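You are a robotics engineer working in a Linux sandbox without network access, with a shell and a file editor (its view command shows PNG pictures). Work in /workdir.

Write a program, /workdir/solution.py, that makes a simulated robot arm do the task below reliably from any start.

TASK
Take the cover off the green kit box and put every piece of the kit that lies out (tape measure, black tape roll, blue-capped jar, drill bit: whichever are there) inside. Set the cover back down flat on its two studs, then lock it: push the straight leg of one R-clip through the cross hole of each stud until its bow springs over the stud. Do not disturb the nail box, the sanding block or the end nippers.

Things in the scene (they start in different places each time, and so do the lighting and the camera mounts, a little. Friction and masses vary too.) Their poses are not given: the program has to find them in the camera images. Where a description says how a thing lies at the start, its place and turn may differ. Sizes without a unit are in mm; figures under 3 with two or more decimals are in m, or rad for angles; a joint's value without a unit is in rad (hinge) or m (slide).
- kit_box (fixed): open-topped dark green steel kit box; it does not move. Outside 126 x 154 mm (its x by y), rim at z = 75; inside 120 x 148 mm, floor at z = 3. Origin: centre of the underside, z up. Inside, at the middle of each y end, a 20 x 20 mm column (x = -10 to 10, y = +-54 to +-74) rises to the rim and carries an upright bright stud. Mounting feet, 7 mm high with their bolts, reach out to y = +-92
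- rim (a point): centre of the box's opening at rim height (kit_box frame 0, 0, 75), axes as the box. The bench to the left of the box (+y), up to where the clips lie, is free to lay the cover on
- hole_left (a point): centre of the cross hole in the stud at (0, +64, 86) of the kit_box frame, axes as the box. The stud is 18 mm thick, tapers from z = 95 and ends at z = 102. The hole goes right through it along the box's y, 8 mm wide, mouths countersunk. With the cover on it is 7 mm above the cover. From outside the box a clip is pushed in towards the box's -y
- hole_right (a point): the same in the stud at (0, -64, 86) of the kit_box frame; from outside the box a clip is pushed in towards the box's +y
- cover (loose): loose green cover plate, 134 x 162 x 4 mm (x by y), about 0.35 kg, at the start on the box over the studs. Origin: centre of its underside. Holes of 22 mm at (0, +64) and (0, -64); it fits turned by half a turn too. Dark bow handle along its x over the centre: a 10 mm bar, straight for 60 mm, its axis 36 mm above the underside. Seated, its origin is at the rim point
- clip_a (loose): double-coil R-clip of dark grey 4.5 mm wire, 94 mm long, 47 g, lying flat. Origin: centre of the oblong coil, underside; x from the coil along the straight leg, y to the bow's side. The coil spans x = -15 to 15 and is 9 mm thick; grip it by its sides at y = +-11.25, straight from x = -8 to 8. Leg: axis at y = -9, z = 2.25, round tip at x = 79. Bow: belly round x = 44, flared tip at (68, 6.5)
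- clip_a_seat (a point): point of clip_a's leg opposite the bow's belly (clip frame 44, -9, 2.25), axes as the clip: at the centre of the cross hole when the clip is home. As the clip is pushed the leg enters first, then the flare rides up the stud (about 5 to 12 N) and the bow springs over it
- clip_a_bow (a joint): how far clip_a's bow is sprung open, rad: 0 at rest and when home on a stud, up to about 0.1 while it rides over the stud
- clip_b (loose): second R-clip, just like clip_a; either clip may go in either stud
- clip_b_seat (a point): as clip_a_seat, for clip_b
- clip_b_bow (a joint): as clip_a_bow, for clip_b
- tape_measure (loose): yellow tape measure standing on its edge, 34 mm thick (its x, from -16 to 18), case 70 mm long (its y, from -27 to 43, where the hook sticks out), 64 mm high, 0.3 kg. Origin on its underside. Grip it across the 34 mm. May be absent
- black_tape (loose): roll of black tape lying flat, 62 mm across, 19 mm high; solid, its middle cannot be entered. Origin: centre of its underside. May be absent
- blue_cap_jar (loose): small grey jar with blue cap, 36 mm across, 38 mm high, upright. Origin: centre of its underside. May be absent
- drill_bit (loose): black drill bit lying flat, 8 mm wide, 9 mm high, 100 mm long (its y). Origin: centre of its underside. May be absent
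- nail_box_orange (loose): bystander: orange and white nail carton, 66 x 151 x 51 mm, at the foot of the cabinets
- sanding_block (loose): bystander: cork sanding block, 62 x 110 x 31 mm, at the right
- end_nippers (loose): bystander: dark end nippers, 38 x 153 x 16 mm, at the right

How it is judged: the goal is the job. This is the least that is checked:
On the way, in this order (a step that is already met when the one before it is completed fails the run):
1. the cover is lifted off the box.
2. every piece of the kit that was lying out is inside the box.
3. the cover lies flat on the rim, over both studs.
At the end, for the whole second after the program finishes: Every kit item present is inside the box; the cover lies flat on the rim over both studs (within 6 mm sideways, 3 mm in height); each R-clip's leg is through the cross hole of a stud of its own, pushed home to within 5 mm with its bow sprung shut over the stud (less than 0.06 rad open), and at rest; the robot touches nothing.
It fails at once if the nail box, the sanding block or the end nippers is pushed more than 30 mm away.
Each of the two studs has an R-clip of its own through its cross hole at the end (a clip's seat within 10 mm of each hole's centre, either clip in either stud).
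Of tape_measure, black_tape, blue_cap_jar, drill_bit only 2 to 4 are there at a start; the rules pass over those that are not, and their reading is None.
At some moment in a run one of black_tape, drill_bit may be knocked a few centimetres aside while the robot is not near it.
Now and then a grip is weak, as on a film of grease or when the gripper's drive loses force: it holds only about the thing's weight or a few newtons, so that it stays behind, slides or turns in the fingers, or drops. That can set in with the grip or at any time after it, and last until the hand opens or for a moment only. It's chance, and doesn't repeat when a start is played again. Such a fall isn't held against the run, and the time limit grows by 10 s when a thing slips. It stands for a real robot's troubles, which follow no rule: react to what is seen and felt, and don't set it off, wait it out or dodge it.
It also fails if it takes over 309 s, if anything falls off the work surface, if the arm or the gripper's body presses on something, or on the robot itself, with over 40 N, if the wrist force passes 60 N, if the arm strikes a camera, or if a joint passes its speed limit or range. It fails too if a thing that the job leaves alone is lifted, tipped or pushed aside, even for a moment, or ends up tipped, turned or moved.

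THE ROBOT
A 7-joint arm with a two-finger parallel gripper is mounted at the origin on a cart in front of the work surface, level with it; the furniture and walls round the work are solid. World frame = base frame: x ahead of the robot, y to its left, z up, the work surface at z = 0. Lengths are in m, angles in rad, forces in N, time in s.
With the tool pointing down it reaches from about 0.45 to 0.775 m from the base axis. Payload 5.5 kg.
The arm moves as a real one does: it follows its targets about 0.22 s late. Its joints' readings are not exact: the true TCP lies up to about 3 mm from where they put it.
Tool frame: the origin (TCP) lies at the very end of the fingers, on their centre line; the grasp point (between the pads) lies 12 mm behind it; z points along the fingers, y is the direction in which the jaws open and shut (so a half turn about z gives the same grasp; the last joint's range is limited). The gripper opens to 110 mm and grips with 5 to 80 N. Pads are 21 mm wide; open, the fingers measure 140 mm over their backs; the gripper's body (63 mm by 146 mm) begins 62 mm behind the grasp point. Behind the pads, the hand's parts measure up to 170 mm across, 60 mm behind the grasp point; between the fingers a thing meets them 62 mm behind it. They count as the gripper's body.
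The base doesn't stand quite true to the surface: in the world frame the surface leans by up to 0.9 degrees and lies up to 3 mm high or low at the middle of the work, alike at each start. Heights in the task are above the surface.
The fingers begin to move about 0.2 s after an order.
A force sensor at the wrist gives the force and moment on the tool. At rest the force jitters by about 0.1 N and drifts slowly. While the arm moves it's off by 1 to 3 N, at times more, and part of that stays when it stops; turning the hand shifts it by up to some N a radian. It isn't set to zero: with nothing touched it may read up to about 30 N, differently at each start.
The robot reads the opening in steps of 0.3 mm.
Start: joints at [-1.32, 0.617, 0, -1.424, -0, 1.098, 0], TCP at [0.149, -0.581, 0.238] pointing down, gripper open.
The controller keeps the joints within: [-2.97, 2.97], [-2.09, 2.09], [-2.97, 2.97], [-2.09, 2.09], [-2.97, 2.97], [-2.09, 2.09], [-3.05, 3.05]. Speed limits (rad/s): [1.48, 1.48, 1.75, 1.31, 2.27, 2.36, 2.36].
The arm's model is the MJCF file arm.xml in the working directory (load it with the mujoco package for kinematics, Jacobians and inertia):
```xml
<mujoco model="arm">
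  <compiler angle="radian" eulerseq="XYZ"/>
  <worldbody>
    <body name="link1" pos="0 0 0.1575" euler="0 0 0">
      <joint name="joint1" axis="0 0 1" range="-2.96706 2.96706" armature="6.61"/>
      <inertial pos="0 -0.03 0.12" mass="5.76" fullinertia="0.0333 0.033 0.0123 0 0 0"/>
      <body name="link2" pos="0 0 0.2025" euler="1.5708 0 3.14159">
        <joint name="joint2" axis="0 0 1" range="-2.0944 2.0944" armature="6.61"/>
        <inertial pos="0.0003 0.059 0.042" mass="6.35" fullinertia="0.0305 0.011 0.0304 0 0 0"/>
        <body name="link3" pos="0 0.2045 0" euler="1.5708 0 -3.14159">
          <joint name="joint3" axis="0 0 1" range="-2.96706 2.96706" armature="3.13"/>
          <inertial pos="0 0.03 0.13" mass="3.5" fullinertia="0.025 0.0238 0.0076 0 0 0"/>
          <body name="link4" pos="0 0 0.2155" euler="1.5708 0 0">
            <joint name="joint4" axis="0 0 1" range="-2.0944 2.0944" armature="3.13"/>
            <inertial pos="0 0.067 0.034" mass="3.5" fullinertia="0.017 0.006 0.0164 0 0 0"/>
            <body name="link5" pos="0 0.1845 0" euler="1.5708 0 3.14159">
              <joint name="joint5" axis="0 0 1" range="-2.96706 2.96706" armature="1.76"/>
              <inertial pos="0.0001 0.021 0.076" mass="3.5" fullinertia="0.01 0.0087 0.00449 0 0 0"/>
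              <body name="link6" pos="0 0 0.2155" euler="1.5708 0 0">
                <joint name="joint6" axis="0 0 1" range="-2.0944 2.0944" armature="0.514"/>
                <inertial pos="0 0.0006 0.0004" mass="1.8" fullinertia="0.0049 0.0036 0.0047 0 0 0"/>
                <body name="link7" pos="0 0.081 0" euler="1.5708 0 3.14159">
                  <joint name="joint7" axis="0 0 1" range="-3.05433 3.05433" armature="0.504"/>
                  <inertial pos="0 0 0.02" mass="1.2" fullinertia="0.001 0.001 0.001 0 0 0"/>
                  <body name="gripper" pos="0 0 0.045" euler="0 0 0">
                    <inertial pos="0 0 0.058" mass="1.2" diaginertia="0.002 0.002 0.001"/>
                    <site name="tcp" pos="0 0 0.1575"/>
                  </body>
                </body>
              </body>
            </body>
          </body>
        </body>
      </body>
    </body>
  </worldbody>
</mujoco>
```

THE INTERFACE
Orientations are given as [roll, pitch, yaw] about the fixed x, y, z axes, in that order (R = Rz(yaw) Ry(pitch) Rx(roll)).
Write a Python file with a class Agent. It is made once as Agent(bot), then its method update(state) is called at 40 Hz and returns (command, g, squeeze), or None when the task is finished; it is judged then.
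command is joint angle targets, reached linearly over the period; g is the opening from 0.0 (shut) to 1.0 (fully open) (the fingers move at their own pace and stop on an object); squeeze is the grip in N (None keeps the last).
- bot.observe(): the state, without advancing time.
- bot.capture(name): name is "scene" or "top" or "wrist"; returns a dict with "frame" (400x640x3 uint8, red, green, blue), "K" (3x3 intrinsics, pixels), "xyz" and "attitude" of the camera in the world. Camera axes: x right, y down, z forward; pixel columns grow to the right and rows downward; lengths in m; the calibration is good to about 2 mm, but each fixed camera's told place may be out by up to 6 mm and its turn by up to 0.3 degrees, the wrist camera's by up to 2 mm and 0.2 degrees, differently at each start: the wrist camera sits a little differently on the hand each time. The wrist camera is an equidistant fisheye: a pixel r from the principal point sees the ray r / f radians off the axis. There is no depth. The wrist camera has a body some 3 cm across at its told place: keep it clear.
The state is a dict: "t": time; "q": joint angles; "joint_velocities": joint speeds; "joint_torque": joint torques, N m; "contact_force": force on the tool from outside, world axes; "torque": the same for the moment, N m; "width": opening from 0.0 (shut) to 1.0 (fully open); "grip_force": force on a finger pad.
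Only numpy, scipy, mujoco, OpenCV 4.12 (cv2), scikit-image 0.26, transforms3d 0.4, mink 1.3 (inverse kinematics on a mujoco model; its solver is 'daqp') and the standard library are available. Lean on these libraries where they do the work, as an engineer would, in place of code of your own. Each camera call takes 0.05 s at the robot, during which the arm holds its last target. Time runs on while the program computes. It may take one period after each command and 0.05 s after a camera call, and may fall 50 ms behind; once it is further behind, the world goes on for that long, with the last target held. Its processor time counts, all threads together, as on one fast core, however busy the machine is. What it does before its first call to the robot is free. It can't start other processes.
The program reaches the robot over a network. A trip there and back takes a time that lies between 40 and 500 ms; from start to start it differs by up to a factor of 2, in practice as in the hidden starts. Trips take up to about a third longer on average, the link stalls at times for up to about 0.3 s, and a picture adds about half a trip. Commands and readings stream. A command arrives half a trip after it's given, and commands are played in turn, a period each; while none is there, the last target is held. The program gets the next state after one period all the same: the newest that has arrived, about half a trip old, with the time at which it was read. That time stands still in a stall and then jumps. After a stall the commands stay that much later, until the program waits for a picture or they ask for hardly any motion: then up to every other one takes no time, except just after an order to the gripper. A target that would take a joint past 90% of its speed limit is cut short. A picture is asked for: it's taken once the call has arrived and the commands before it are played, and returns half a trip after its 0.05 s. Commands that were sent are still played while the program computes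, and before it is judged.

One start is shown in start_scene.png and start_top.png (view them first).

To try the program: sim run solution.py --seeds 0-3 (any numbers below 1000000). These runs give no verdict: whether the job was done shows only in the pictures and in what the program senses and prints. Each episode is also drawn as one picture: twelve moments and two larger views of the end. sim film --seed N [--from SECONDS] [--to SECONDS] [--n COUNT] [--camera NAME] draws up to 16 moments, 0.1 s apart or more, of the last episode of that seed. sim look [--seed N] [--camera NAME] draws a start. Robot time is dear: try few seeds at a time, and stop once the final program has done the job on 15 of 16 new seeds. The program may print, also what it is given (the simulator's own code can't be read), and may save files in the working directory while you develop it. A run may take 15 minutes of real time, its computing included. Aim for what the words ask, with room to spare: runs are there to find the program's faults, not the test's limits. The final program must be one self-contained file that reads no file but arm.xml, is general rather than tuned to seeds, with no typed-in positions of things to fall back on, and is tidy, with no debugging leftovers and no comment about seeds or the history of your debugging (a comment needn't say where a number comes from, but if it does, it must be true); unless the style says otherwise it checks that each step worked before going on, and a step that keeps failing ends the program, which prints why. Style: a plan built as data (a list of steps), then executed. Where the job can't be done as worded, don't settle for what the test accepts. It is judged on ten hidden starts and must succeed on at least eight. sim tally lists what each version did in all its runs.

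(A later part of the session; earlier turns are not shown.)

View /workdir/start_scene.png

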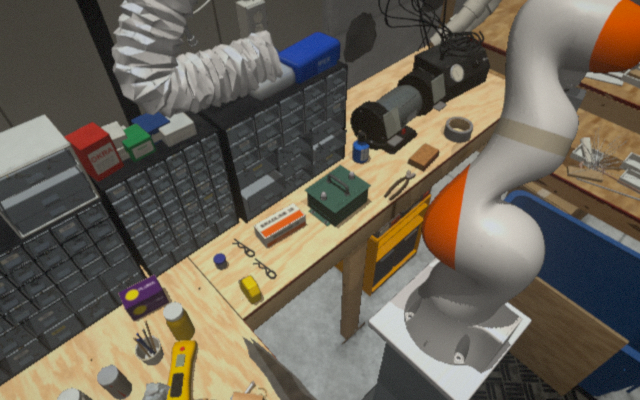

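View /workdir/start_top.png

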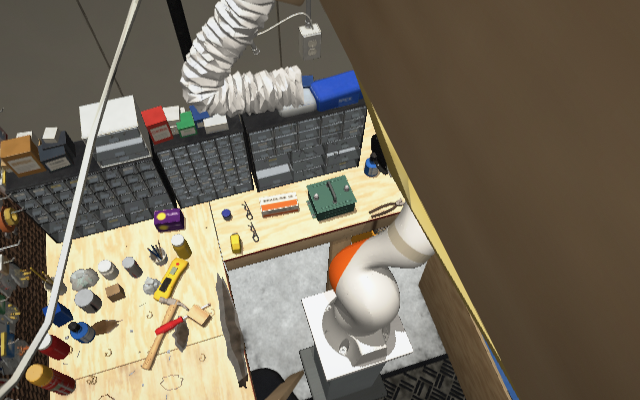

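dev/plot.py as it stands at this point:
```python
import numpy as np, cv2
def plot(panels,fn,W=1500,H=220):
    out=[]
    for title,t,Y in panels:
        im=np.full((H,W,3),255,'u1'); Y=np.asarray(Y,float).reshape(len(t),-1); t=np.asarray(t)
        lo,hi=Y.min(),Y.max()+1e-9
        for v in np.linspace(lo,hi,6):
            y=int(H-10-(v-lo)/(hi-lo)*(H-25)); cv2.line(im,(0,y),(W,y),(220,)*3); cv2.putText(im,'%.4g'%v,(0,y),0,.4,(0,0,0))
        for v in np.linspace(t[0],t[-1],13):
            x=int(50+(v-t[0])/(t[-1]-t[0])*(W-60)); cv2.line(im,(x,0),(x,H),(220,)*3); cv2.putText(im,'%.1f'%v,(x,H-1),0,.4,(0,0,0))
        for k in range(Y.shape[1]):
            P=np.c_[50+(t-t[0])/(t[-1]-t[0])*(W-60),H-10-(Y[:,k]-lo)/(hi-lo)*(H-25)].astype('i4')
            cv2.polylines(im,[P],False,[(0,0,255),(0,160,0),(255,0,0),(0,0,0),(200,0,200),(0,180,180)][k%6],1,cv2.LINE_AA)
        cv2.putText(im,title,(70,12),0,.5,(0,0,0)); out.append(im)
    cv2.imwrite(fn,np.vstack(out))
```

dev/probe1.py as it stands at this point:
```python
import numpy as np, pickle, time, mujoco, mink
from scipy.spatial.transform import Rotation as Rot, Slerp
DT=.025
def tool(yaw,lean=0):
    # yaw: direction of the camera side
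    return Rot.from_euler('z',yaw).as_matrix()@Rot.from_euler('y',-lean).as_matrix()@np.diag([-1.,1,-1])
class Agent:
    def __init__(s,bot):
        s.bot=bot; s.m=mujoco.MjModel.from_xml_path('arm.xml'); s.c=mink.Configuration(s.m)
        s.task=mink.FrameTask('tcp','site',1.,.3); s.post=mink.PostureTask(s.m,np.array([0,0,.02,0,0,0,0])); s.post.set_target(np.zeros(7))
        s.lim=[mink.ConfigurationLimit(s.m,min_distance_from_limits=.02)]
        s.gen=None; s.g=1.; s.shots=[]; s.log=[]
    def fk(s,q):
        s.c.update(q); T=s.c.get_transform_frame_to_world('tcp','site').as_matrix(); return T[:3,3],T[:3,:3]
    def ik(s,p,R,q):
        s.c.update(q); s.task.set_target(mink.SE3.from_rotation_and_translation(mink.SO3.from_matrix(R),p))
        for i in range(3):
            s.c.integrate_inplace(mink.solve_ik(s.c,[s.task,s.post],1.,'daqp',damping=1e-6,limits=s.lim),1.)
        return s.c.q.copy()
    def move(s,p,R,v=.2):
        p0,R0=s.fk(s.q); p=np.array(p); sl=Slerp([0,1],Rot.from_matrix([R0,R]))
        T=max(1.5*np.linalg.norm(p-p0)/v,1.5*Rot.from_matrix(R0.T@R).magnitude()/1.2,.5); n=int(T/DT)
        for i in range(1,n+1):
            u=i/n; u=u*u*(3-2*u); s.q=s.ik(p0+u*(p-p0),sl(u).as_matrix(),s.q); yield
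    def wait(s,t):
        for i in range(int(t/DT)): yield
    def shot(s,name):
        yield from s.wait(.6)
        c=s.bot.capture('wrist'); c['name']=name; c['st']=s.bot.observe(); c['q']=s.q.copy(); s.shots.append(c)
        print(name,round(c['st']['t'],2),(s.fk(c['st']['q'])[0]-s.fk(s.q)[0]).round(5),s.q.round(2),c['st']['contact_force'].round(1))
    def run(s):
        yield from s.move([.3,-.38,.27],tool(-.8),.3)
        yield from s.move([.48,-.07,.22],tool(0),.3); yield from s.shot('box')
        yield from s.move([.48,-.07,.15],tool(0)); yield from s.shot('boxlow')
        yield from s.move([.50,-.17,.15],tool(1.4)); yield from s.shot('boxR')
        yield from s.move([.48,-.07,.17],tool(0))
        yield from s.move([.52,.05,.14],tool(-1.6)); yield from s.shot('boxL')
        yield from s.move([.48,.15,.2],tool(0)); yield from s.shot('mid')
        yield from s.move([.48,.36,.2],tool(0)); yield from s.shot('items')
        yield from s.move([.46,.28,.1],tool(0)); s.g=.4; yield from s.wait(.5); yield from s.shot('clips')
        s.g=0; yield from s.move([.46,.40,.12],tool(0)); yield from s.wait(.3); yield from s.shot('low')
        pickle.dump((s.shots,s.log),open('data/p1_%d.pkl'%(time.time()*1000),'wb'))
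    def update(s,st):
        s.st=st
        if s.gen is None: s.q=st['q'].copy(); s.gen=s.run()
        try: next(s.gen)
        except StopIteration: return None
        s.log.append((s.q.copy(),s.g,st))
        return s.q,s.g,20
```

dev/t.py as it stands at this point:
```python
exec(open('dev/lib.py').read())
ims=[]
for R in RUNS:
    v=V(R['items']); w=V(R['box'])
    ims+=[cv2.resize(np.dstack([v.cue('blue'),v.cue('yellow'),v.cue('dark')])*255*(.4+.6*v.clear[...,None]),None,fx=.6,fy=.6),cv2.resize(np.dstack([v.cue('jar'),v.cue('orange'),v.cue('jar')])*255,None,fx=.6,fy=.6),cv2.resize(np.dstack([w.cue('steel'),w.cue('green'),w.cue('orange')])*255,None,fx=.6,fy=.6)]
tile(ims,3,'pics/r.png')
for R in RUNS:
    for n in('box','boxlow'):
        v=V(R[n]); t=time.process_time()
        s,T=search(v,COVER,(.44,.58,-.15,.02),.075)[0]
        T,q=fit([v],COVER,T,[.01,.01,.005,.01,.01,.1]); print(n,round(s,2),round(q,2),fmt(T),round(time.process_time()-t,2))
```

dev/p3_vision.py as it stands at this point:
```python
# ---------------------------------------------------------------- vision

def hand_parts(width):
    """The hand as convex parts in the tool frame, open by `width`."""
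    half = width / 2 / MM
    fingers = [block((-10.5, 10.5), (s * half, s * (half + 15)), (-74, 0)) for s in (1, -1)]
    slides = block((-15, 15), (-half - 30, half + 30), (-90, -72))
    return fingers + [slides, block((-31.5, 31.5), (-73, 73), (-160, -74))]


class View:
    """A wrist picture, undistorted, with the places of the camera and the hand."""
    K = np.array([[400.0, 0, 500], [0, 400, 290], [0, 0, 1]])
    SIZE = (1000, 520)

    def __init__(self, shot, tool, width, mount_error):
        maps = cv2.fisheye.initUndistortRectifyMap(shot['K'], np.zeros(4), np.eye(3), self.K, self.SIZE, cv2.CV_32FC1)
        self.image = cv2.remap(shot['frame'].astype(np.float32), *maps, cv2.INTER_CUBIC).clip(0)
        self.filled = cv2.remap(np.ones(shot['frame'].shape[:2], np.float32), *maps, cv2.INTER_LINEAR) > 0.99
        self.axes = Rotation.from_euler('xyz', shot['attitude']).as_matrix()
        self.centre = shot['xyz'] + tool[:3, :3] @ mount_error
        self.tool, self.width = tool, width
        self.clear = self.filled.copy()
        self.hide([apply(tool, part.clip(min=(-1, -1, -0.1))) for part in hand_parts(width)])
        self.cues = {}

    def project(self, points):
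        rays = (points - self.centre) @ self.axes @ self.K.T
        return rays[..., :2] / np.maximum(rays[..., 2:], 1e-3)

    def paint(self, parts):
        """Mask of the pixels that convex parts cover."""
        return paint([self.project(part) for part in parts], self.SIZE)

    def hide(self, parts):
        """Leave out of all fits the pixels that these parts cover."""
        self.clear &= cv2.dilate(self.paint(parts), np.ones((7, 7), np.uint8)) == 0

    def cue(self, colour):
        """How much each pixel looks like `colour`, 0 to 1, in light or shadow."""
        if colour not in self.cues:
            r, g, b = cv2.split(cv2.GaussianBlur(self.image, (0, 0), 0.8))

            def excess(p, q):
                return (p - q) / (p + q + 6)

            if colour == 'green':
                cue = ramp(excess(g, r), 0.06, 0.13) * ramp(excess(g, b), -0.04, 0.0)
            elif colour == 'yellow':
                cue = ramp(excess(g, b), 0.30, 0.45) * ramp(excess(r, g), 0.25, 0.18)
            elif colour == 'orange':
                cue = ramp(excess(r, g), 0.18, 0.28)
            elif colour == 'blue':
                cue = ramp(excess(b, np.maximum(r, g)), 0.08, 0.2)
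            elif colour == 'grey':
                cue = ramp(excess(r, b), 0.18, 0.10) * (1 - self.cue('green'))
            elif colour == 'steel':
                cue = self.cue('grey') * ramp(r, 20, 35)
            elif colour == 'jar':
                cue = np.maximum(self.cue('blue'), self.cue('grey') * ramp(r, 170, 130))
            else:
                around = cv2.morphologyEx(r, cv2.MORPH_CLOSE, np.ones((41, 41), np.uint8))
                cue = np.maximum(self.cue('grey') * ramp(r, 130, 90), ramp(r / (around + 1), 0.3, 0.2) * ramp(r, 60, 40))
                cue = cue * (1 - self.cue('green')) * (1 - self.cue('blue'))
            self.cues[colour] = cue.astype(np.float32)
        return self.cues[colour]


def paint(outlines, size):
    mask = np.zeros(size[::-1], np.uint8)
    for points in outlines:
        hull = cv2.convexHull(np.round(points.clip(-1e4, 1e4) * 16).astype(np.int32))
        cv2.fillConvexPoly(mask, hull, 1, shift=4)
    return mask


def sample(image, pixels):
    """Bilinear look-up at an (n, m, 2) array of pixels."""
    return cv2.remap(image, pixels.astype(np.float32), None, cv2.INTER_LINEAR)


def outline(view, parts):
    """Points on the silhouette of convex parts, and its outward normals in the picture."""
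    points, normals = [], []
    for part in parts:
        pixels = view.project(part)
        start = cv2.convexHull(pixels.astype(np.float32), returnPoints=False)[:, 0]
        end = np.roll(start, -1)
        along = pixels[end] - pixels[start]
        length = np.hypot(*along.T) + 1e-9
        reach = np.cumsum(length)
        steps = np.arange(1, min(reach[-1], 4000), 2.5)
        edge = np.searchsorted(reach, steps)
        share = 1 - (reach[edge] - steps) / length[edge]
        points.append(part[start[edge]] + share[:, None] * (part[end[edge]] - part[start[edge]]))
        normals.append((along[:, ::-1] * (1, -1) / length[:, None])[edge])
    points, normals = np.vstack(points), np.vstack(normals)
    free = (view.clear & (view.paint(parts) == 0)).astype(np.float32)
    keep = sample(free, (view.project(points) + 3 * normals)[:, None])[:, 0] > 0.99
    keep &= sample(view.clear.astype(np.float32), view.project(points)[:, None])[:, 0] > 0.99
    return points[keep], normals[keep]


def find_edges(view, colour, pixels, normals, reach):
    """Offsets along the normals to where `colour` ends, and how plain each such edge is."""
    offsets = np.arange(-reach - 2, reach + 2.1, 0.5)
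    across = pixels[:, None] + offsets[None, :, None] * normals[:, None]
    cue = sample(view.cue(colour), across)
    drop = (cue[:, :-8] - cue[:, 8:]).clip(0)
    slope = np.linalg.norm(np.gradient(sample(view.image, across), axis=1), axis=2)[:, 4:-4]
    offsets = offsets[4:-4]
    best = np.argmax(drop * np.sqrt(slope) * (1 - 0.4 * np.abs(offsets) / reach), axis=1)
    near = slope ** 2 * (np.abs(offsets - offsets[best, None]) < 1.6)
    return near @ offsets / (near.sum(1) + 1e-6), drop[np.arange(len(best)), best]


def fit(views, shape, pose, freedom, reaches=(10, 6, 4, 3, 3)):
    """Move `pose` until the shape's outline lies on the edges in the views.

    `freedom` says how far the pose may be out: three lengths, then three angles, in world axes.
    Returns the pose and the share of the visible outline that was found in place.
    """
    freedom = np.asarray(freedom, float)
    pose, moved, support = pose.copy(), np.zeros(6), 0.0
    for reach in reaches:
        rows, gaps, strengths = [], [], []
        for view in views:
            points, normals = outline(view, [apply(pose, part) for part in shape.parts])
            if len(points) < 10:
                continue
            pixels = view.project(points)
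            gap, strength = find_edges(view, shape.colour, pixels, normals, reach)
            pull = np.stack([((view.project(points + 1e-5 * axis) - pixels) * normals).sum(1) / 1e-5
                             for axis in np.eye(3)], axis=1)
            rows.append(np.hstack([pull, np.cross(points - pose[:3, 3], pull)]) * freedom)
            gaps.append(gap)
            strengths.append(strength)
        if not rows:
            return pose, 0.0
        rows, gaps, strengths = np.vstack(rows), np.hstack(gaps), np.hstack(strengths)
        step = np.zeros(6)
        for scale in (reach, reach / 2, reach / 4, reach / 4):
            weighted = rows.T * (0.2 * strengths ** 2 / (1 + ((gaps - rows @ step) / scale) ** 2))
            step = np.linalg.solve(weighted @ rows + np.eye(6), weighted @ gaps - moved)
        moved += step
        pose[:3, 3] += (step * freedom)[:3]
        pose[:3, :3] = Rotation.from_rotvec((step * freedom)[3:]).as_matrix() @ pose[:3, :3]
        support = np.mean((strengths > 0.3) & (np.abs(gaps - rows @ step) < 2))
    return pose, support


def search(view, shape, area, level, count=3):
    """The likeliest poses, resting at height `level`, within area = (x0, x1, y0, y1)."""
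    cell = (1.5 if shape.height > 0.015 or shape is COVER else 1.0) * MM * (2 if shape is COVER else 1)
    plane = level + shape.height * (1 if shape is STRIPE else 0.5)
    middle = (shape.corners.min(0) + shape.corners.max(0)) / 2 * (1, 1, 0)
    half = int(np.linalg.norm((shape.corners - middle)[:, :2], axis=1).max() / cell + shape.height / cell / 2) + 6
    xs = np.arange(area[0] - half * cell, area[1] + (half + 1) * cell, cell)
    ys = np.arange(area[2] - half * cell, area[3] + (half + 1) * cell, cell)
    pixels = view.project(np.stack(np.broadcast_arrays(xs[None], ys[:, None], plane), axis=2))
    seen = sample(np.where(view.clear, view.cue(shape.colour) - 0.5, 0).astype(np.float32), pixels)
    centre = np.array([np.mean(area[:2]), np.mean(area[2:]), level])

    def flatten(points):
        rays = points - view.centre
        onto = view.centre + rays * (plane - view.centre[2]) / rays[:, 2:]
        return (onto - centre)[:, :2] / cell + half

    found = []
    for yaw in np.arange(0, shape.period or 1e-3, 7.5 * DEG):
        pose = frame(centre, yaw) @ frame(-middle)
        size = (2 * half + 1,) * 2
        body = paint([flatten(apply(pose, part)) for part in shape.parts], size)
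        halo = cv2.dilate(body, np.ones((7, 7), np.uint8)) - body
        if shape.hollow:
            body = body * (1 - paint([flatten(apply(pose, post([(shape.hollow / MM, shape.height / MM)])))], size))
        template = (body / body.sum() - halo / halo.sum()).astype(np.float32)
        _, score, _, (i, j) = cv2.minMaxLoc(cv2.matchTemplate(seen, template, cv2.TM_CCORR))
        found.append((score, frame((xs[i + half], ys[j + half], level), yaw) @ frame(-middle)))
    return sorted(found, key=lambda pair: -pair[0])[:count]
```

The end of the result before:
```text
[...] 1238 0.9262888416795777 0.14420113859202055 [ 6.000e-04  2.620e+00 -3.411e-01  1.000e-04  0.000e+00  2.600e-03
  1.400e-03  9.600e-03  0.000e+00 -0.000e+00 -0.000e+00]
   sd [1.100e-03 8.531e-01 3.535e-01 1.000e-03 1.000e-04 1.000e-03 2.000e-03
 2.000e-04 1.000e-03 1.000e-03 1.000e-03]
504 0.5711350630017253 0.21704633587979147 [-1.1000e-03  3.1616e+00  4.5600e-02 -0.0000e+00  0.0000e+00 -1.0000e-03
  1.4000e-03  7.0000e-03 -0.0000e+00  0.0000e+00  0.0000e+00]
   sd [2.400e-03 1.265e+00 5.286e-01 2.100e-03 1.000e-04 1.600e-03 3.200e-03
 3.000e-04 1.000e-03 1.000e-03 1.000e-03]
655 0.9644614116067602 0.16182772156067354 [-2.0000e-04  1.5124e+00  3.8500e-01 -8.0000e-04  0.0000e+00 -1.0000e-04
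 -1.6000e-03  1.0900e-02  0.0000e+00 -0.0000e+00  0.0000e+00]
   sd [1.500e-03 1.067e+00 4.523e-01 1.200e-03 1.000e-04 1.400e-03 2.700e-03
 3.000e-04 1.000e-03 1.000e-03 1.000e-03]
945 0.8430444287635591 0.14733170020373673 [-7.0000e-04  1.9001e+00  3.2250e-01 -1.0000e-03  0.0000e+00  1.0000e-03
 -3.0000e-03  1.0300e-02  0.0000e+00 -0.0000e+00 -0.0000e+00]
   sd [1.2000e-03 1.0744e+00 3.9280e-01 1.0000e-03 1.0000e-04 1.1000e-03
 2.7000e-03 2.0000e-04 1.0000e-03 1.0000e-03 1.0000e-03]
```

```bash
cd /workdir; cat > dev/probe3.py <<'E'
import pickle,time
E
cat dev/p1_head.py dev/p2_models.py dev/p3_vision.py >> dev/probe3.py
python - <<'E'
s=open('dev/probe1.py').read()
s=s[s.index('DT=.025'):]
a=s.index("        yield from s.move([.48,-.07,.15]"); b=s.index("        pickle.dump")
s=s[:a]+"""        c=s.shots[-1]; T4=np.eye(4); T4[:3,3],T4[:3,:3]=s.fk(s.q); v=View(c,T4,.11,np.zeros(3))
        _,T=search(v,COVER,(.44,.58,-.15,.02),.075)[0]; T,q=fit([v],COVER,T,[.01,.01,.005,.01,.01,.1]); print('cover',T[:3,3])
        T=frame(T[:3,3],wrap(heading(T),np.pi)); x,y,z=T[:3,3]
        for h in (.26,.19,.16,.13):
            yield from s.move([x-.05,y,h],tool(0)); yield from s.shot('c%d'%(h*1000))
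        s.g=0; p=apply(T,(-.02,.03,.012)); yield from s.move([p[0],p[1],.13],tool(0)); yield from s.move(p,tool(0),.1)
        yield from s.touch(p,'cover'); yield from s.move([p[0],p[1],.15],tool(0)); s.g=1
        for h in (.2,.14,.09):
            yield from s.move([.45,.15,h],tool(0)); yield from s.shot('m%d'%(h*1000))
        s.g=0; p=np.array([.45,.15,.008]); yield from s.wait(.3); yield from s.move(p,tool(0),.1); yield from s.touch(p,'bench')
        yield from s.move([.45,.15,.1],tool(0)); s.g=1
        for h in (.1,.2):
            yield from s.move([.45,.25,h],tool(0)); yield from s.shot('k%d'%(h*1000))
"""+s[b:]
s=s.replace("    def run(s):","""    def touch(s,p,name):
        yield from s.wait(.7); f0=s.st['contact_force'][2]; p=np.array(p)
        for i in range(320):
            p[2]-=.002*DT; s.q=s.ik(p,tool(0),s.q); yield
            if s.st['contact_force'][2]-f0>2.5: break
        print('touch',name,p,s.fk(s.st['q'])[0]); yield from s.wait(1); print('  after',s.fk(s.st['q'])[0],s.st['contact_force'][2]-f0)
    def run(s):""").replace('p1_','p3_')
open('dev/probe3.py','a').write('from scipy.spatial.transform import Rotation as Rot, Slerp\n'+s)
E
sim run dev/probe3.py --seeds 1-1;  sim run dev/probe3.py --seeds 7-7 
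cat > dev/t.py <<'E'
exec(open('dev/lib.py').read()); from plot import plot
for f in sorted(glob.glob('data/p3_*')):
    S,L=pickle.load(open(f,'rb'))
    for c in S:
        v=V(c)
        if c['name'][0] in 'bc':
            s,T=search(v,COVER,(.44,.58,-.15,.02),.075)[0]; T,q=fit([v],COVER,T,[.01,.01,.005,.01,.01,.1])
        else:
            s,T=search(v,CLIP,(.44,.5,.18,.28),0)[0]; T,q=fit([v],CLIP,T,[.01,.01,.01,0,0,.1],(5,4,3,3))
        print(c['name'],round(s,2),round(q,2),fmt(T))
t=np.array([l[2]['t'] for l in L]); F=np.array([l[2]['contact_force'] for l in L]); M=np.array([l[2]['torque'] for l in L]); Z=np.array([(fk(l[0])[2,3],fk(l[2]['q'])[2,3]) for l in L])
k=Z[:,1]<.0085
plot([('F',t[k],F[k]-F[k][0]),('M',t[k],M[k]-M[k][0]),('z',t[k],Z[k].clip(max=.01))],'pics/r.png')
E
python dev/t.py
```

View /workdir/pics/r.png

```text
seed 1: ran (37.97 s, 0.19 s of it while the program computed)
  peaks (forces smoothed over 0.04 s; joint_speed as a share of its limit): {'wrist_N': 43.73, 'joint_speed': 0.44}
  printed:
    box 3.86 [-1.e-05 -2.e-05  0.e+00] [-0.14  0.41  0.   -1.81 -0.    0.92 -0.14] [ 1.1 -3.4 -2.4]
    cover [ 0.53131283 -0.03784361  0.07965963]
    c260 5.47 [ 0.e+00 -1.e-05 -1.e-05] [-0.08  0.35  0.   -1.78 -0.    1.01 -0.08] [ 0.8 -3.6 -1.6]
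    c190 6.86 [-0.e+00 -0.e+00  4.e-05] [-0.08  0.45 -0.   -1.84 -0.    0.85 -0.08] [ 1.2 -3.6 -1.9]
    c160 8.25 [0.e+00 0.e+00 2.e-05] [-0.08  0.5  -0.   -1.86 -0.    0.78 -0.08] [ 1.  -4.1 -1.7]
    c130 9.6 [-0.e+00 -0.e+00  2.e-05] [-0.08  0.56 -0.   -1.87 -0.    0.71 -0.08] [ 0.9 -3.7 -1.7]
    touch cover [ 0.51082857 -0.00817216  0.07735963] [ 0.5108302  -0.00817308  0.07812766]
      after [ 0.51104865 -0.00816244  0.07794664] 29.617225503125237
    m200 22.23 [ 1.e-05 -2.e-05 -1.e-05] [ 0.32  0.42  0.   -1.86 -0.    0.86  0.32] [ 0.8 -4.  -2. ]
    m140 23.63 [-0.e+00 -0.e+00  4.e-05] [ 0.32  0.52 -0.   -1.9  -0.    0.72  0.32] [ 0.9 -3.8 -1.9]
    m90 25.02 [-0.e+00 -0.e+00  3.e-05] [ 0.32  0.62 -0.   -1.91 -0.    0.61  0.32] [ 1.  -3.9 -1.7]
    touch bench [ 0.45    0.15   -0.0008] [ 4.50002406e-01  1.50001168e-01 -2.41560713e-05]
      after [ 4.50029744e-01  1.50008377e-01 -2.13147637e-04] 42.86414601894834
    k100 34.94 [ 0.e+00 -5.e-05  0.e+00] [ 0.51  0.66 -0.   -1.78 -0.    0.69  0.51] [ 0.9 -4.1 -1.8]
    k200 36.59 [ 0.e+00  0.e+00 -2.e-05] [ 0.51  0.49  0.   -1.74 -0.    0.91  0.51] [ 0.7 -4.  -2. ]
seed 1 drawn, picture: /workdir/pics/film_15_1.png
1 run
seed 7: ran (38.17 s, 0.16 s of it while the program computed)
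  peaks (forces smoothed over 0.04 s; joint_speed as a share of its limit): {'wrist_N': 46.64, 'joint_speed': 0.44}
  printed:
    box 3.85 [-3.e-05 -5.e-05  1.e-05] [-0.14  0.41  0.   -1.81 -0.    0.92 -0.14] [ 0.6 -4.4  0.1]
    cover [ 0.52864947 -0.06043336  0.07946814]
    c260 5.4 [ 0.e+00 -0.e+00 -2.e-05] [-0.13  0.35  0.   -1.78 -0.    1.01 -0.13] [ 0.8 -4.2  0.7]
    c190 6.79 [-0.e+00 -0.e+00  6.e-05] [-0.13  0.45 -0.   -1.84 -0.    0.85 -0.13] [ 1.3 -4.1  0.8]
    c160 8.17 [0.e+00 0.e+00 3.e-05] [-0.13  0.5  -0.   -1.86 -0.    0.78 -0.13] [ 1.  -4.1  0.3]
    c130 9.53 [-0.e+00  0.e+00  3.e-05] [-0.13  0.56 -0.   -1.88 -0.    0.71 -0.13] [ 0.7 -4.3  0.3]
    touch cover [ 0.51694406 -0.02633081  0.07721814] [ 0.5169483  -0.02632916  0.07804232]
      after [ 0.51713631 -0.02633167  0.07786258] 32.15670354260393
    m200 22.41 [ 0.e+00 -1.e-05 -0.e+00] [ 0.32  0.42  0.   -1.86 -0.    0.86  0.32] [ 1.2 -4.3  0.3]
    m140 23.83 [-0.e+00 -0.e+00  2.e-05] [ 0.32  0.52 -0.   -1.9  -0.    0.72  0.32] [ 0.9 -4.2 -0. ]
    m90 25.2 [-0.e+00  0.e+00  4.e-05] [ 0.32  0.62 -0.   -1.91 -0.    0.61  0.32] [ 1.3 -4.4  0.8]
    touch bench [ 0.45     0.15    -0.00085] [ 4.50001817e-01  1.49999508e-01 -2.99280797e-05]
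      after [ 4.50030233e-01  1.50010673e-01 -2.24948122e-04] 45.53223376931928
    k100 35.18 [ 0.e+00 -6.e-05 -0.e+00] [ 0.51  0.66 -0.   -1.78 -0.    0.69  0.51] [ 0.9 -4.8  0.3]
    k200 36.78 [ 0.e+00  0.e+00 -3.e-05] [ 0.51  0.49  0.   -1.74 -0.    0.91  0.51] [ 0.9 -4.2  0.4]
seed 7 drawn, picture: /workdir/pics/film_16_7.png
1 run
box 0.8 0.93 [531.3 -37.8  79.7] yaw 0.93 rp [-0.12  0.27]
c260 0.76 0.93 [531.6 -37.3  80.4] yaw 0.95 rp [0.04 0.16]
c190 0.79 0.91 [531.8 -37.1  79. ] yaw 0.96 rp [0.05 0.35]
c160 0.79 0.94 [531.8 -36.9  78.3] yaw 0.95 rp [0.15 0.44]
c130 0.74 0.71 [531.6 -36.9  77.5] yaw 0.81 rp [0.33 0.29]
m200 0.23 0.97 [437.8 213.5  -3.9] yaw 7.73 rp [0. 0.]
m140 0.37 0.99 [438.1 213.7  -2.5] yaw 7.66 rp [0. 0.]
m90 0.5 0.97 [438.3 213.7  -1.6] yaw 7.80 rp [0. 0.]
k100 0.08 0.27 [439.  212.7  -0.8] yaw 7.52 rp [0. 0.]
k200 0.05 0.25 [439.5 212.4  -1.9] yaw 7.63 rp [0. 0.]
box 0.87 0.99 [528.6 -60.4  79.5] yaw 165.25 rp [ 0.24 -0.42]
c260 0.87 0.99 [528.5 -60.6  80.4] yaw 165.27 rp [ 0.05 -0.25]
c190 0.87 0.99 [528.8 -60.1  78.8] yaw 165.28 rp [ 0.17 -0.44]
c160 0.85 0.99 [528.9 -59.9  78.1] yaw 165.29 rp [ 0.2  -0.57]
c130 0.8 0.99 [529.  -59.7  77.5] yaw 165.31 rp [ 0.29 -0.69]
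m200 0.58 1.0 [411.3 258.3  -3.4] yaw 7.60 rp [0. 0.]
m140 0.61 0.99 [411.6 258.4  -2. ] yaw 7.61 rp [0. 0.]
m90 0.42 0.99 [412.6 256.4   2.2] yaw 7.89 rp [0. 0.]
k100 0.65 0.98 [412.8 257.5  -1.1] yaw 7.86 rp [0. 0.]
k200 0.59 0.99 [412.7 257.   -2.1] yaw 7.80 rp [0. 0.]
```

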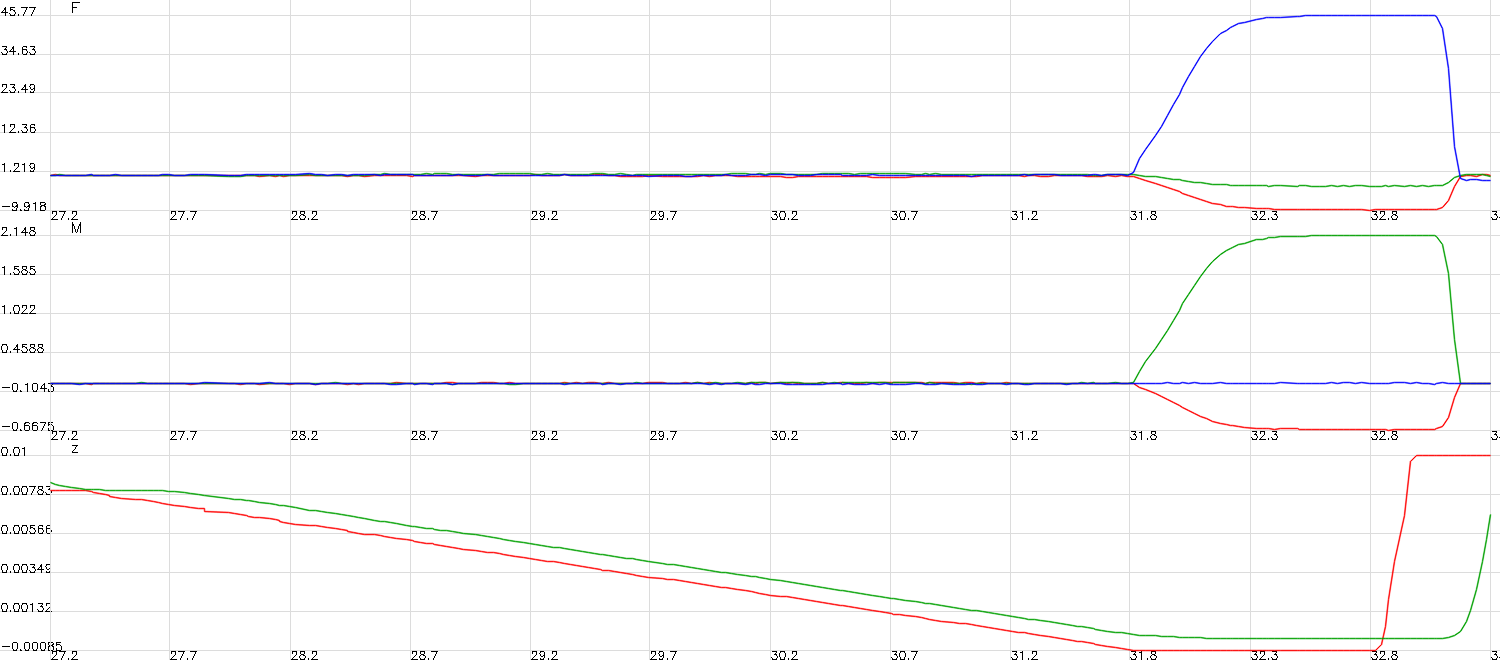

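```bash
cd /workdir; python - <<'E'
s=open('dev/p3_vision.py').read()
s=s.replace("""            elif colour == 'jar':""","""            elif colour == 'black':
                cue = -np.log(r + 8)
            elif colour == 'jar':""")
s=s.replace("drop = (cue[:, :-8] - cue[:, 8:]).clip(0)","drop = (cue[:, :-8] - cue[:, 8:]).clip(0, 1)")
open('dev/p3_vision.py','w').write(s)
E
cat >> dev/lib.py <<'E'
import copy
P3=[{c['name']:c for c in pickle.load(open(f,'rb'))[0]} for f in sorted(glob.glob('data/p3_*'))]
def pads(w,x=10.5,z0=-24,z1=0): return Shape('pads','black',[block((-x,x),(s*w/2e-3,s*(w/2e-3+3)),(z0,z1)) for s in(1,-1)])
def toolview(c):
    v=V(c); Ti=np.linalg.inv(v.tool); v.centre=apply(Ti,v.centre); v.axes=Ti[:3,:3]@v.axes; v.clear=v.filled; return v
def mount(R,rot=0,**k):
    vs=[toolview(c) for c in R.values() if c['st']['width']>.99][:4]
    T,q=fit(vs,pads(vs[0].width,**k),np.eye(4),[.002]*3+[rot]*3); return T,q,vs
E
cat > dev/t.py <<'E'
exec(open('dev/lib.py').read())
ims=[]
for R in RUNS+P3:
    T,q,vs=mount(R); T2,q2,_=mount(R,.01); print(round(q,2),fmt(T),'|',round(q2,2),fmt(T2))
    im=draw(vs[0],[(pads(vs[0].width),T)],4); ims.append(np.hstack([im[1340:1820,1180:1500],im[1340:1820,2440:2760]]))
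tile(ims,3,'pics/r.png')
for R,zt in zip(P3,(.0781,.0781)):
  e=-mount(R)[0][:3,3]
  for n in('c260','c190','c160'):
    v=V(R[n],e); s,T=search(v,COVER,(.44,.58,-.15,.02),.075)[0]; T[2,3]=zt-.004
    T,q=fit([v],COVER,T,[.01,.01,0,0,0,.1]); P,N=outline(v,[apply(T,COVER.corners)]); g,st=find_edges(v,'green',v.project(P),N,6)
    L=apply(np.linalg.inv(T),P); mm=(v.centre[2]-zt)/400*1e3
    print(n,[round(float(np.median(g[(s*L[:,a]>h-1e-4)&(st>.5)])*mm),2) for a,h in((0,.067),(1,.081)) for s in(1,-1)])
E
python dev/t.py
```

View /workdir/pics/r.png

```text
0.96 [ 0.5 -0.8 -3.2] yaw 0.00 rp [0. 0.] | 0.96 [ 0.5 -0.8 -3.3] yaw -0.11 rp [ 0.   -0.12]
0.89 [ 0.2  1.2 -3. ] yaw 0.00 rp [0. 0.] | 0.9 [ 0.2  1.2 -3. ] yaw -0.14 rp [ 0.2  -0.17]
0.94 [-0.4 -0.9 -4. ] yaw 0.00 rp [0. 0.] | 0.94 [-0.5 -0.8 -4.1] yaw -0.10 rp [ 0.08 -0.16]
0.95 [-1.9 -0.7 -1.7] yaw 0.00 rp [0. 0.] | 0.96 [-1.9 -0.8 -1.7] yaw 0.10 rp [ 0.15 -0.17]
0.92 [-0.9 -0.3 -1.1] yaw 0.00 rp [0. 0.] | 0.91 [-0.9 -0.2 -1.1] yaw -0.14 rp [ 0.17 -0.11]
0.95 [-0.5  0.3 -3. ] yaw 0.00 rp [0. 0.] | 0.95 [-0.5  0.4 -3.1] yaw -0.09 rp [ 0.   -0.08]
0.88 [ 0.3  1.1 -3.1] yaw 0.00 rp [0. 0.] | 0.88 [ 0.2  1.2 -3.1] yaw -0.21 rp [ 0.46 -0.18]
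0.94 [-0.4  0.3 -3. ] yaw 0.00 rp [0. 0.] | 0.94 [-0.4  0.4 -3.1] yaw -0.11 rp [ 0.03 -0.06]
c260 [0.21, 1.36, 0.09, 1.05]
c190 [0.33, 0.93, 0.05, 0.57]
c160 [0.36, 0.63, 0.04, 0.38]
c260 [1.56, 0.25, 0.76, 0.55]
c190 [1.16, 0.16, 0.36, 0.29]
c160 [0.9, 0.15, 0.21, 0.18]
```

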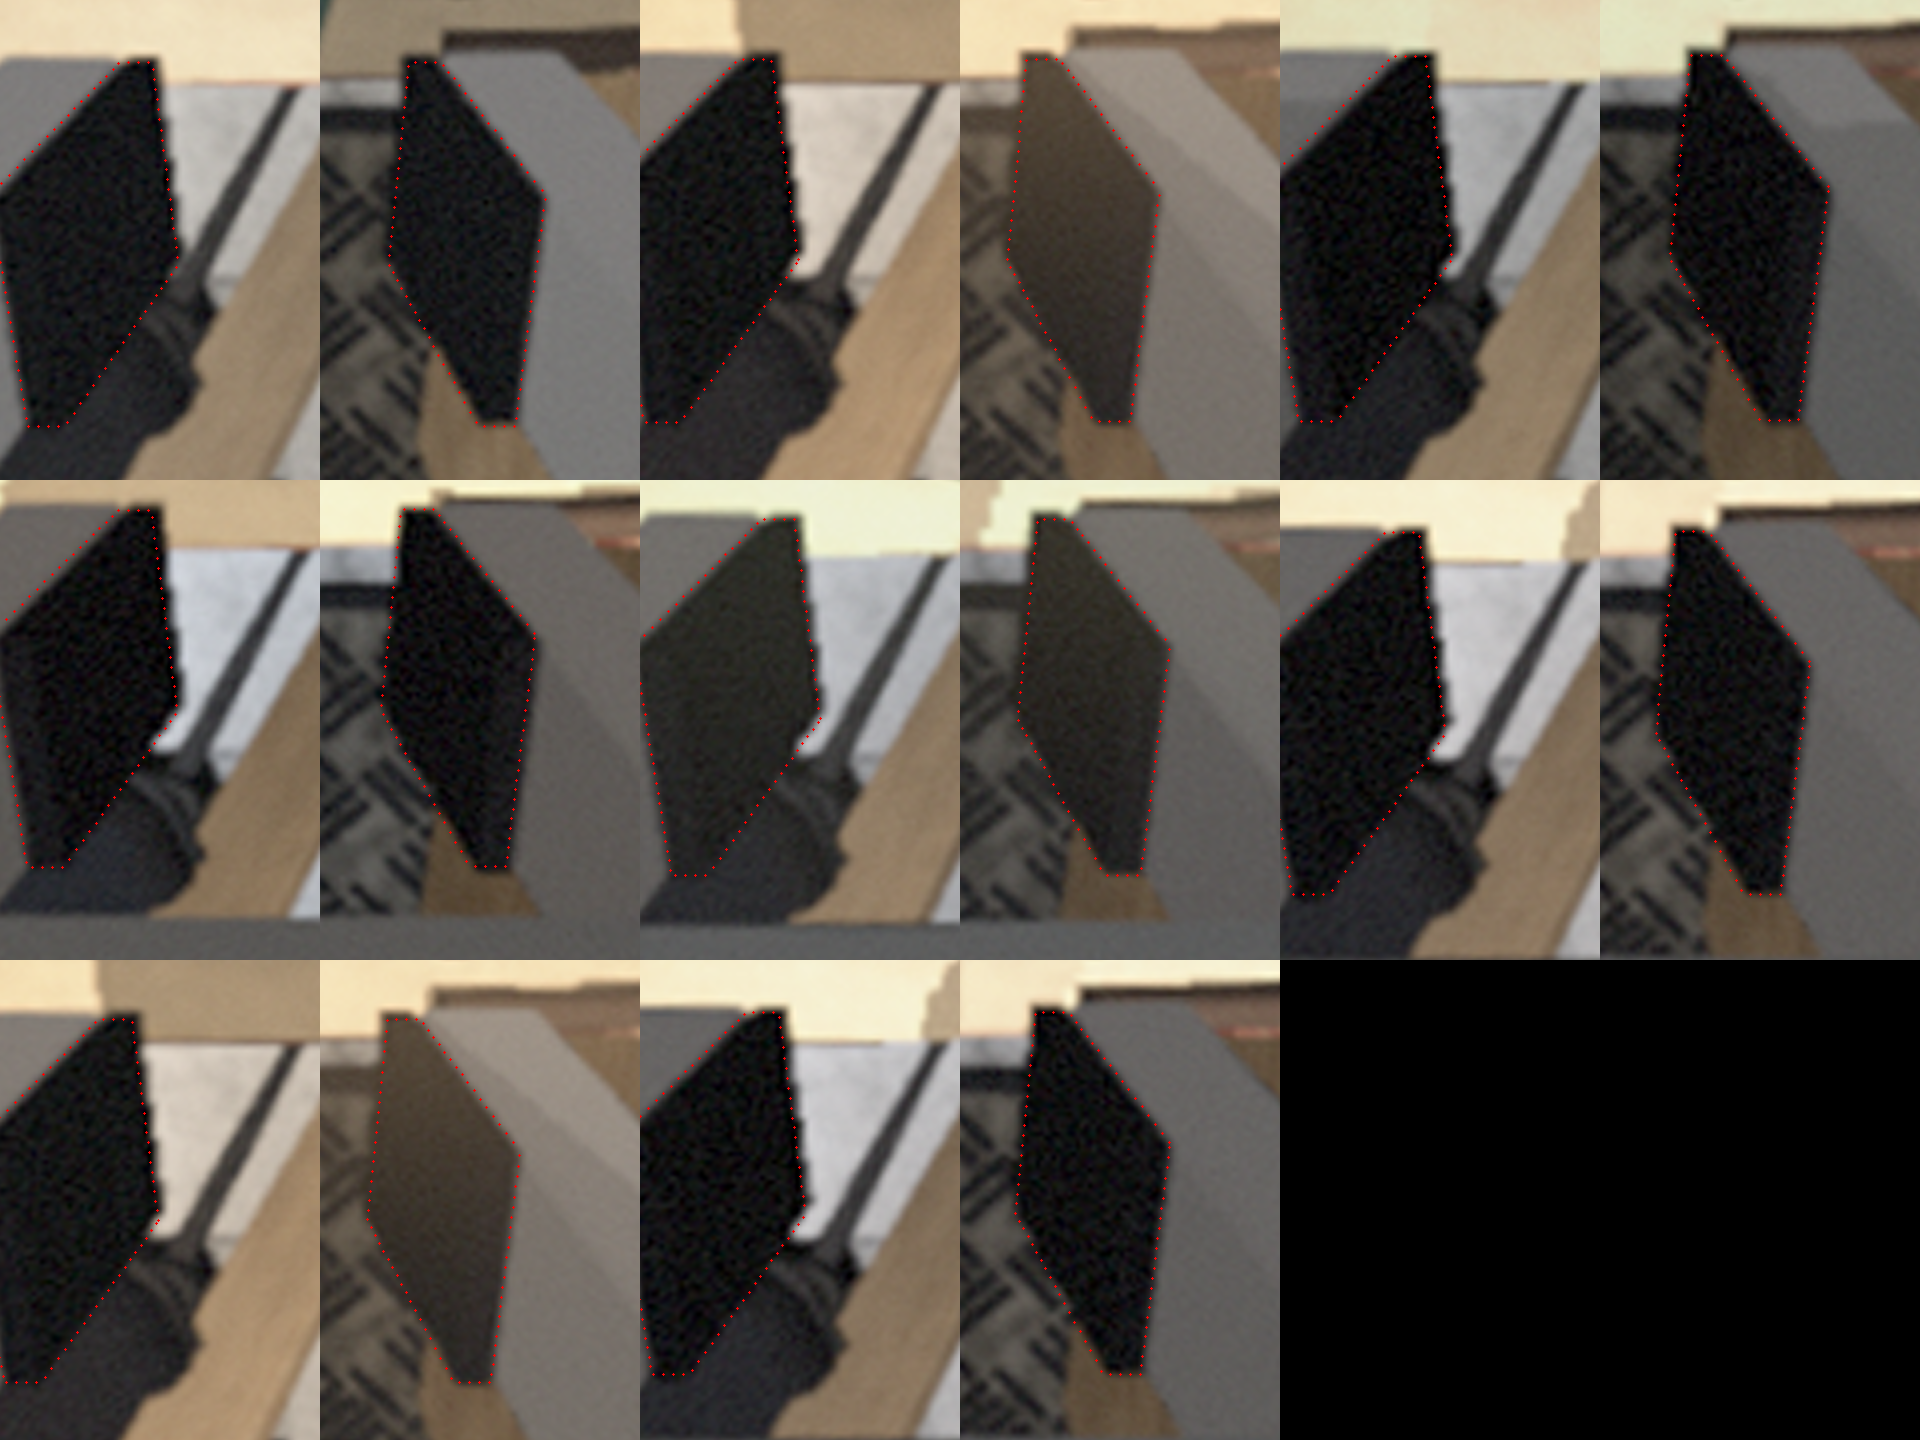

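```bash
cd /workdir; cat > dev/ba2.py <<'E'
exec(open('dev/lib.py').read())
from scipy.optimize import least_squares
sift=cv2.SIFT_create(contrastThreshold=.015,enable_precise_upscale=True); bf=cv2.BFMatcher()
K=RUNS[0]['box']['K']
def raw(pix):
    x=(pix-View.K[:2,2])/400; r=np.linalg.norm(x,axis=1,keepdims=True); return K[:2,2]+K[0,0]*x/r*np.arctan(r)
c0=RUNS[0]['boxL']; M=np.linalg.inv(fk(c0['st']['q']))@frame(c0['xyz'],*c0['attitude'][::-1])
def cam(uv,g):
    x=(uv-K[:2,2]-g[1:3])/(K[0,0]*(1+g[0])); r=np.linalg.norm(x,axis=1,keepdims=True); th=r*(1+g[3]*r*r)
    d=np.c_[x/r*np.sin(th)/(1+g[4]),np.cos(th)]; return d/np.linalg.norm(d,axis=1,keepdims=True)
def X(p): T=np.eye(4); T[:3,:3]=Rotation.from_rotvec(p[3:]).as_matrix(); T[:3,3]=p[:3]; return T
def edges(v,sh,T,top=None):
    out=[]
    for part in sh.parts:
        P,N=outline(v,[apply(T,part)]); g,st=find_edges(v,sh.colour,v.project(P),N,3); L=apply(np.linalg.inv(T),P)
        lo,hi=part.min(0),part.max(0); on=(abs(L-lo)<1e-6)|(abs(L-hi)<1e-6); k=(st>.5)&(on.sum(1)==2)
        if top: k&=L[:,2]>.0039
        out.append((raw(v.project(P)+g[:,None]*N)[k][::2],L[k][::2],(~on[k][::2]).astype(float)))
    return [np.vstack(a) for a in zip(*out)]
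D=[]
for R in RUNS+P3:
    F={}; m=np.zeros((400,640),'u1'); m[:245]=255
    for n,c in R.items(): F[n]=sift.detectAndCompute(cv2.cvtColor(c['frame'],cv2.COLOR_RGB2GRAY),m)
    pairs=[]
    for a,b in itertools.combinations(R,2):
        ms=[m for m,n in bf.knnMatch(F[a][1],F[b][1],k=2) if m.distance<.6*n.distance][:60]
        if len(ms)>8 and np.linalg.norm(R[a]['xyz']-R[b]['xyz'])>.03: pairs.append((a,b,np.array([F[a][0][m.queryIdx].pt for m in ms]),np.array([F[b][0][m.trainIdx].pt for m in ms])))
    v=V(R['box']); _,T0=search(v,COVER,(.44,.58,-.15,.02),.075)[0]; T0,q=fit([v],COVER,T0,[.01,.01,.005,.01,.01,.1]); ce=[]
    for n,c in R.items():
        if n[0]=='b' or n[:2] in('c1','c2'):
            v=V(c); T,q=fit([v],COVER,T0,[.01,.01,.005,.01,.01,.1]); ce.append((n,*edges(v,COVER,T,1)))
    T,q,vs=mount(R); pe=[np.vstack(a) for a in zip(*[edges(v,pads(v.width),T) for v in vs[:2]])]
    D.append((R,pairs,T0,ce,pe))
def line(d,C,P,U):
    n=np.cross(P-C,U); return (n*d).sum(1)/np.linalg.norm(n,axis=1)*351
def run(sg,name):
    sr=np.array([.0012]*3+[.002]*3+[.01]*3+[.01,.01,.05]); G=len(sg)
    def one(g,p,d):
        R,pairs,T0,ce,pe=d; Mm=M@X(p[:6]); W={n:fk(c['st']['q']+g[7:14])@Mm for n,c in R.items()}; r=[]
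        for a,b,ua,ub in pairs:
            da=cam(ua,g)@W[a][:3,:3].T; db=cam(ub,g)@W[b][:3,:3].T; t=W[b][:3,3]-W[a][:3,3]; na=np.cross(t,da); nb=np.cross(t,db)
            r.append((na*db).sum(1)/np.sqrt((na**2).sum(1)+(nb**2).sum(1))*351)
        T=T0@X(p[6:])
        for n,uv,L,U in ce: r.append(line(cam(uv,g)@W[n][:3,:3].T,W[n][:3,3],apply(T,L*(1+g[5],1+g[6],1)),U@T[:3,:3].T))
        r.append(line(cam(pe[0],g)@Mm[:3,:3].T,Mm[:3,3],pe[1]+(0,0,g[14]),pe[2]))
        return np.concatenate(r)/.3
    def f(x): return np.concatenate([one(x[:G]*sg,x[G+12*i:G+12*i+12]*sr,d) for i,d in enumerate(D)]+[x])
    r=least_squares(f,np.zeros(G+12*len(D)),loss='soft_l1',max_nfev=1); x=r.x
    for it in range(7):
        e=f(x); J=np.zeros((len(e),len(x))); w=1/(1+e**2); w[-len(x):]=1
        for k in range(len(x)): y=x.copy(); y[k]+=1e-3; J[:,k]=(f(y)-e)/1e-3
        x=x-np.linalg.solve((J.T*w)@J,(J.T*w)@e)
    e=f(x); print(name,'cost',np.log1p(e**2).sum().round(),'f,cx,cy,k1,tan,sx,sy',(x[:7]*sg[:7]).round(4),'dq',(x[7:14]*sg[7:14]).round(4),(x[14]*sg[14]).round(4))
    for i,d in enumerate(D):
        p=x[G+12*i:G+12*i+12]*sr; print('    mount',(M[:3,:3]@p[:3]*1e3).round(1),(p[3:6]/DEG).round(2),fmt(d[2]@X(p[6:])))
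run(np.array([.05,5,5,.05,.05,.02,.02]+[.005]*7+[.002]),'all')
run(np.array([.05,5,5,0,0,0,0]+[.005]*7+[0]),'f')
E
OMP_NUM_THREADS=1 python dev/ba2.py
```

```text
all cost 19425.0 f,cx,cy,k1,tan,sx,sy [ 0.0082 -0.3308  0.1214  0.0046 -0.0098  0.03    0.0249] dq [-0.0007  0.0019  0.0015  0.0035  0.002   0.0003  0.0067] -0.0024
    mount [-0.4  1.1 -0.2] [0.01 0.09 0.05] [498.8 -90.   73.5] yaw 166.91 rp [ 0.16 -0.52]
    mount [-0.1 -1.1  0.8] [ 0.04 -0.02  0.02] [533.3 -37.2  71.9] yaw 0.54 rp [0.06 0.32]
    mount [0.4 1.1 0.7] [-0.04  0.08  0.04] [495.4 -84.8  73.7] yaw 168.06 rp [ 0.05 -0.46]
    mount [ 1.6  1.5 -0.3] [-0.17  0.25 -0.06] [507.4 -67.9  72.2] yaw 166.17 rp [ 0.33 -0.5 ]
    mount [ 1.   0.3 -1.4] [ 0.   -0.04  0.08] [483.7 -56.2  72.6] yaw 161.66 rp [ 0.22 -0.61]
    mount [ 0.7 -0.6 -0.3] [ 0.05 -0.12  0.07] [529.7 -59.5  72.9] yaw 164.78 rp [ 0.17 -0.38]
    mount [-0.1 -1.3  0.9] [ 0.01 -0.1  -0.01] [533.2 -37.   71.7] yaw 0.58 rp [0.22 0.59]
    mount [ 0.7 -0.7 -0.1] [ 0.07 -0.19  0.03] [529.7 -59.4  72.8] yaw 164.81 rp [-0.   -0.34]
f cost 22234.0 f,cx,cy,k1,tan,sx,sy [ 0.0102 -0.1158  1.4001  0.      0.      0.      0.    ] dq [-0.0011  0.0162  0.0032  0.0034  0.0012 -0.0011  0.0107] 0.0
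    mount [-0.6  1.5  1.1] [-0.14  0.13 -0.05] [496.2 -88.3  68.2] yaw 166.97 rp [ 0.36 -2.37]
    mount [-0.1 -0.7  0.7] [-0.09  0.01 -0.07] [529.7 -36.5  67.3] yaw 0.41 rp [-0.06  1.45]
    mount [0.1 1.4 1.2] [-0.19  0.18 -0.04] [493.1 -83.8  69.3] yaw 167.98 rp [-0.15 -1.77]
    mount [1.3 1.6 0.4] [-0.3   0.3  -0.14] [504.8 -67.1  67.6] yaw 166.07 rp [ 0.33 -1.92]
    mount [ 0.6  0.5 -0.9] [-0.14  0.04  0.01] [481.7 -55.8  68.3] yaw 161.59 rp [ 0.35 -1.91]
    mount [ 0.3 -0.3  0.2] [-0.09  0.    0.01] [526.5 -59.2  68.4] yaw 164.75 rp [ 0.43 -1.71]
    mount [-0.5 -0.9  1.4] [-0.12 -0.01 -0.14] [530.2 -36.7  67.4] yaw 0.61 rp [-0.18  1.38]
    mount [ 0.3 -0.4  0.4] [-0.07 -0.1  -0.09] [526.7 -58.8  67.9] yaw 164.82 rp [ 0.14 -1.5 ]
```

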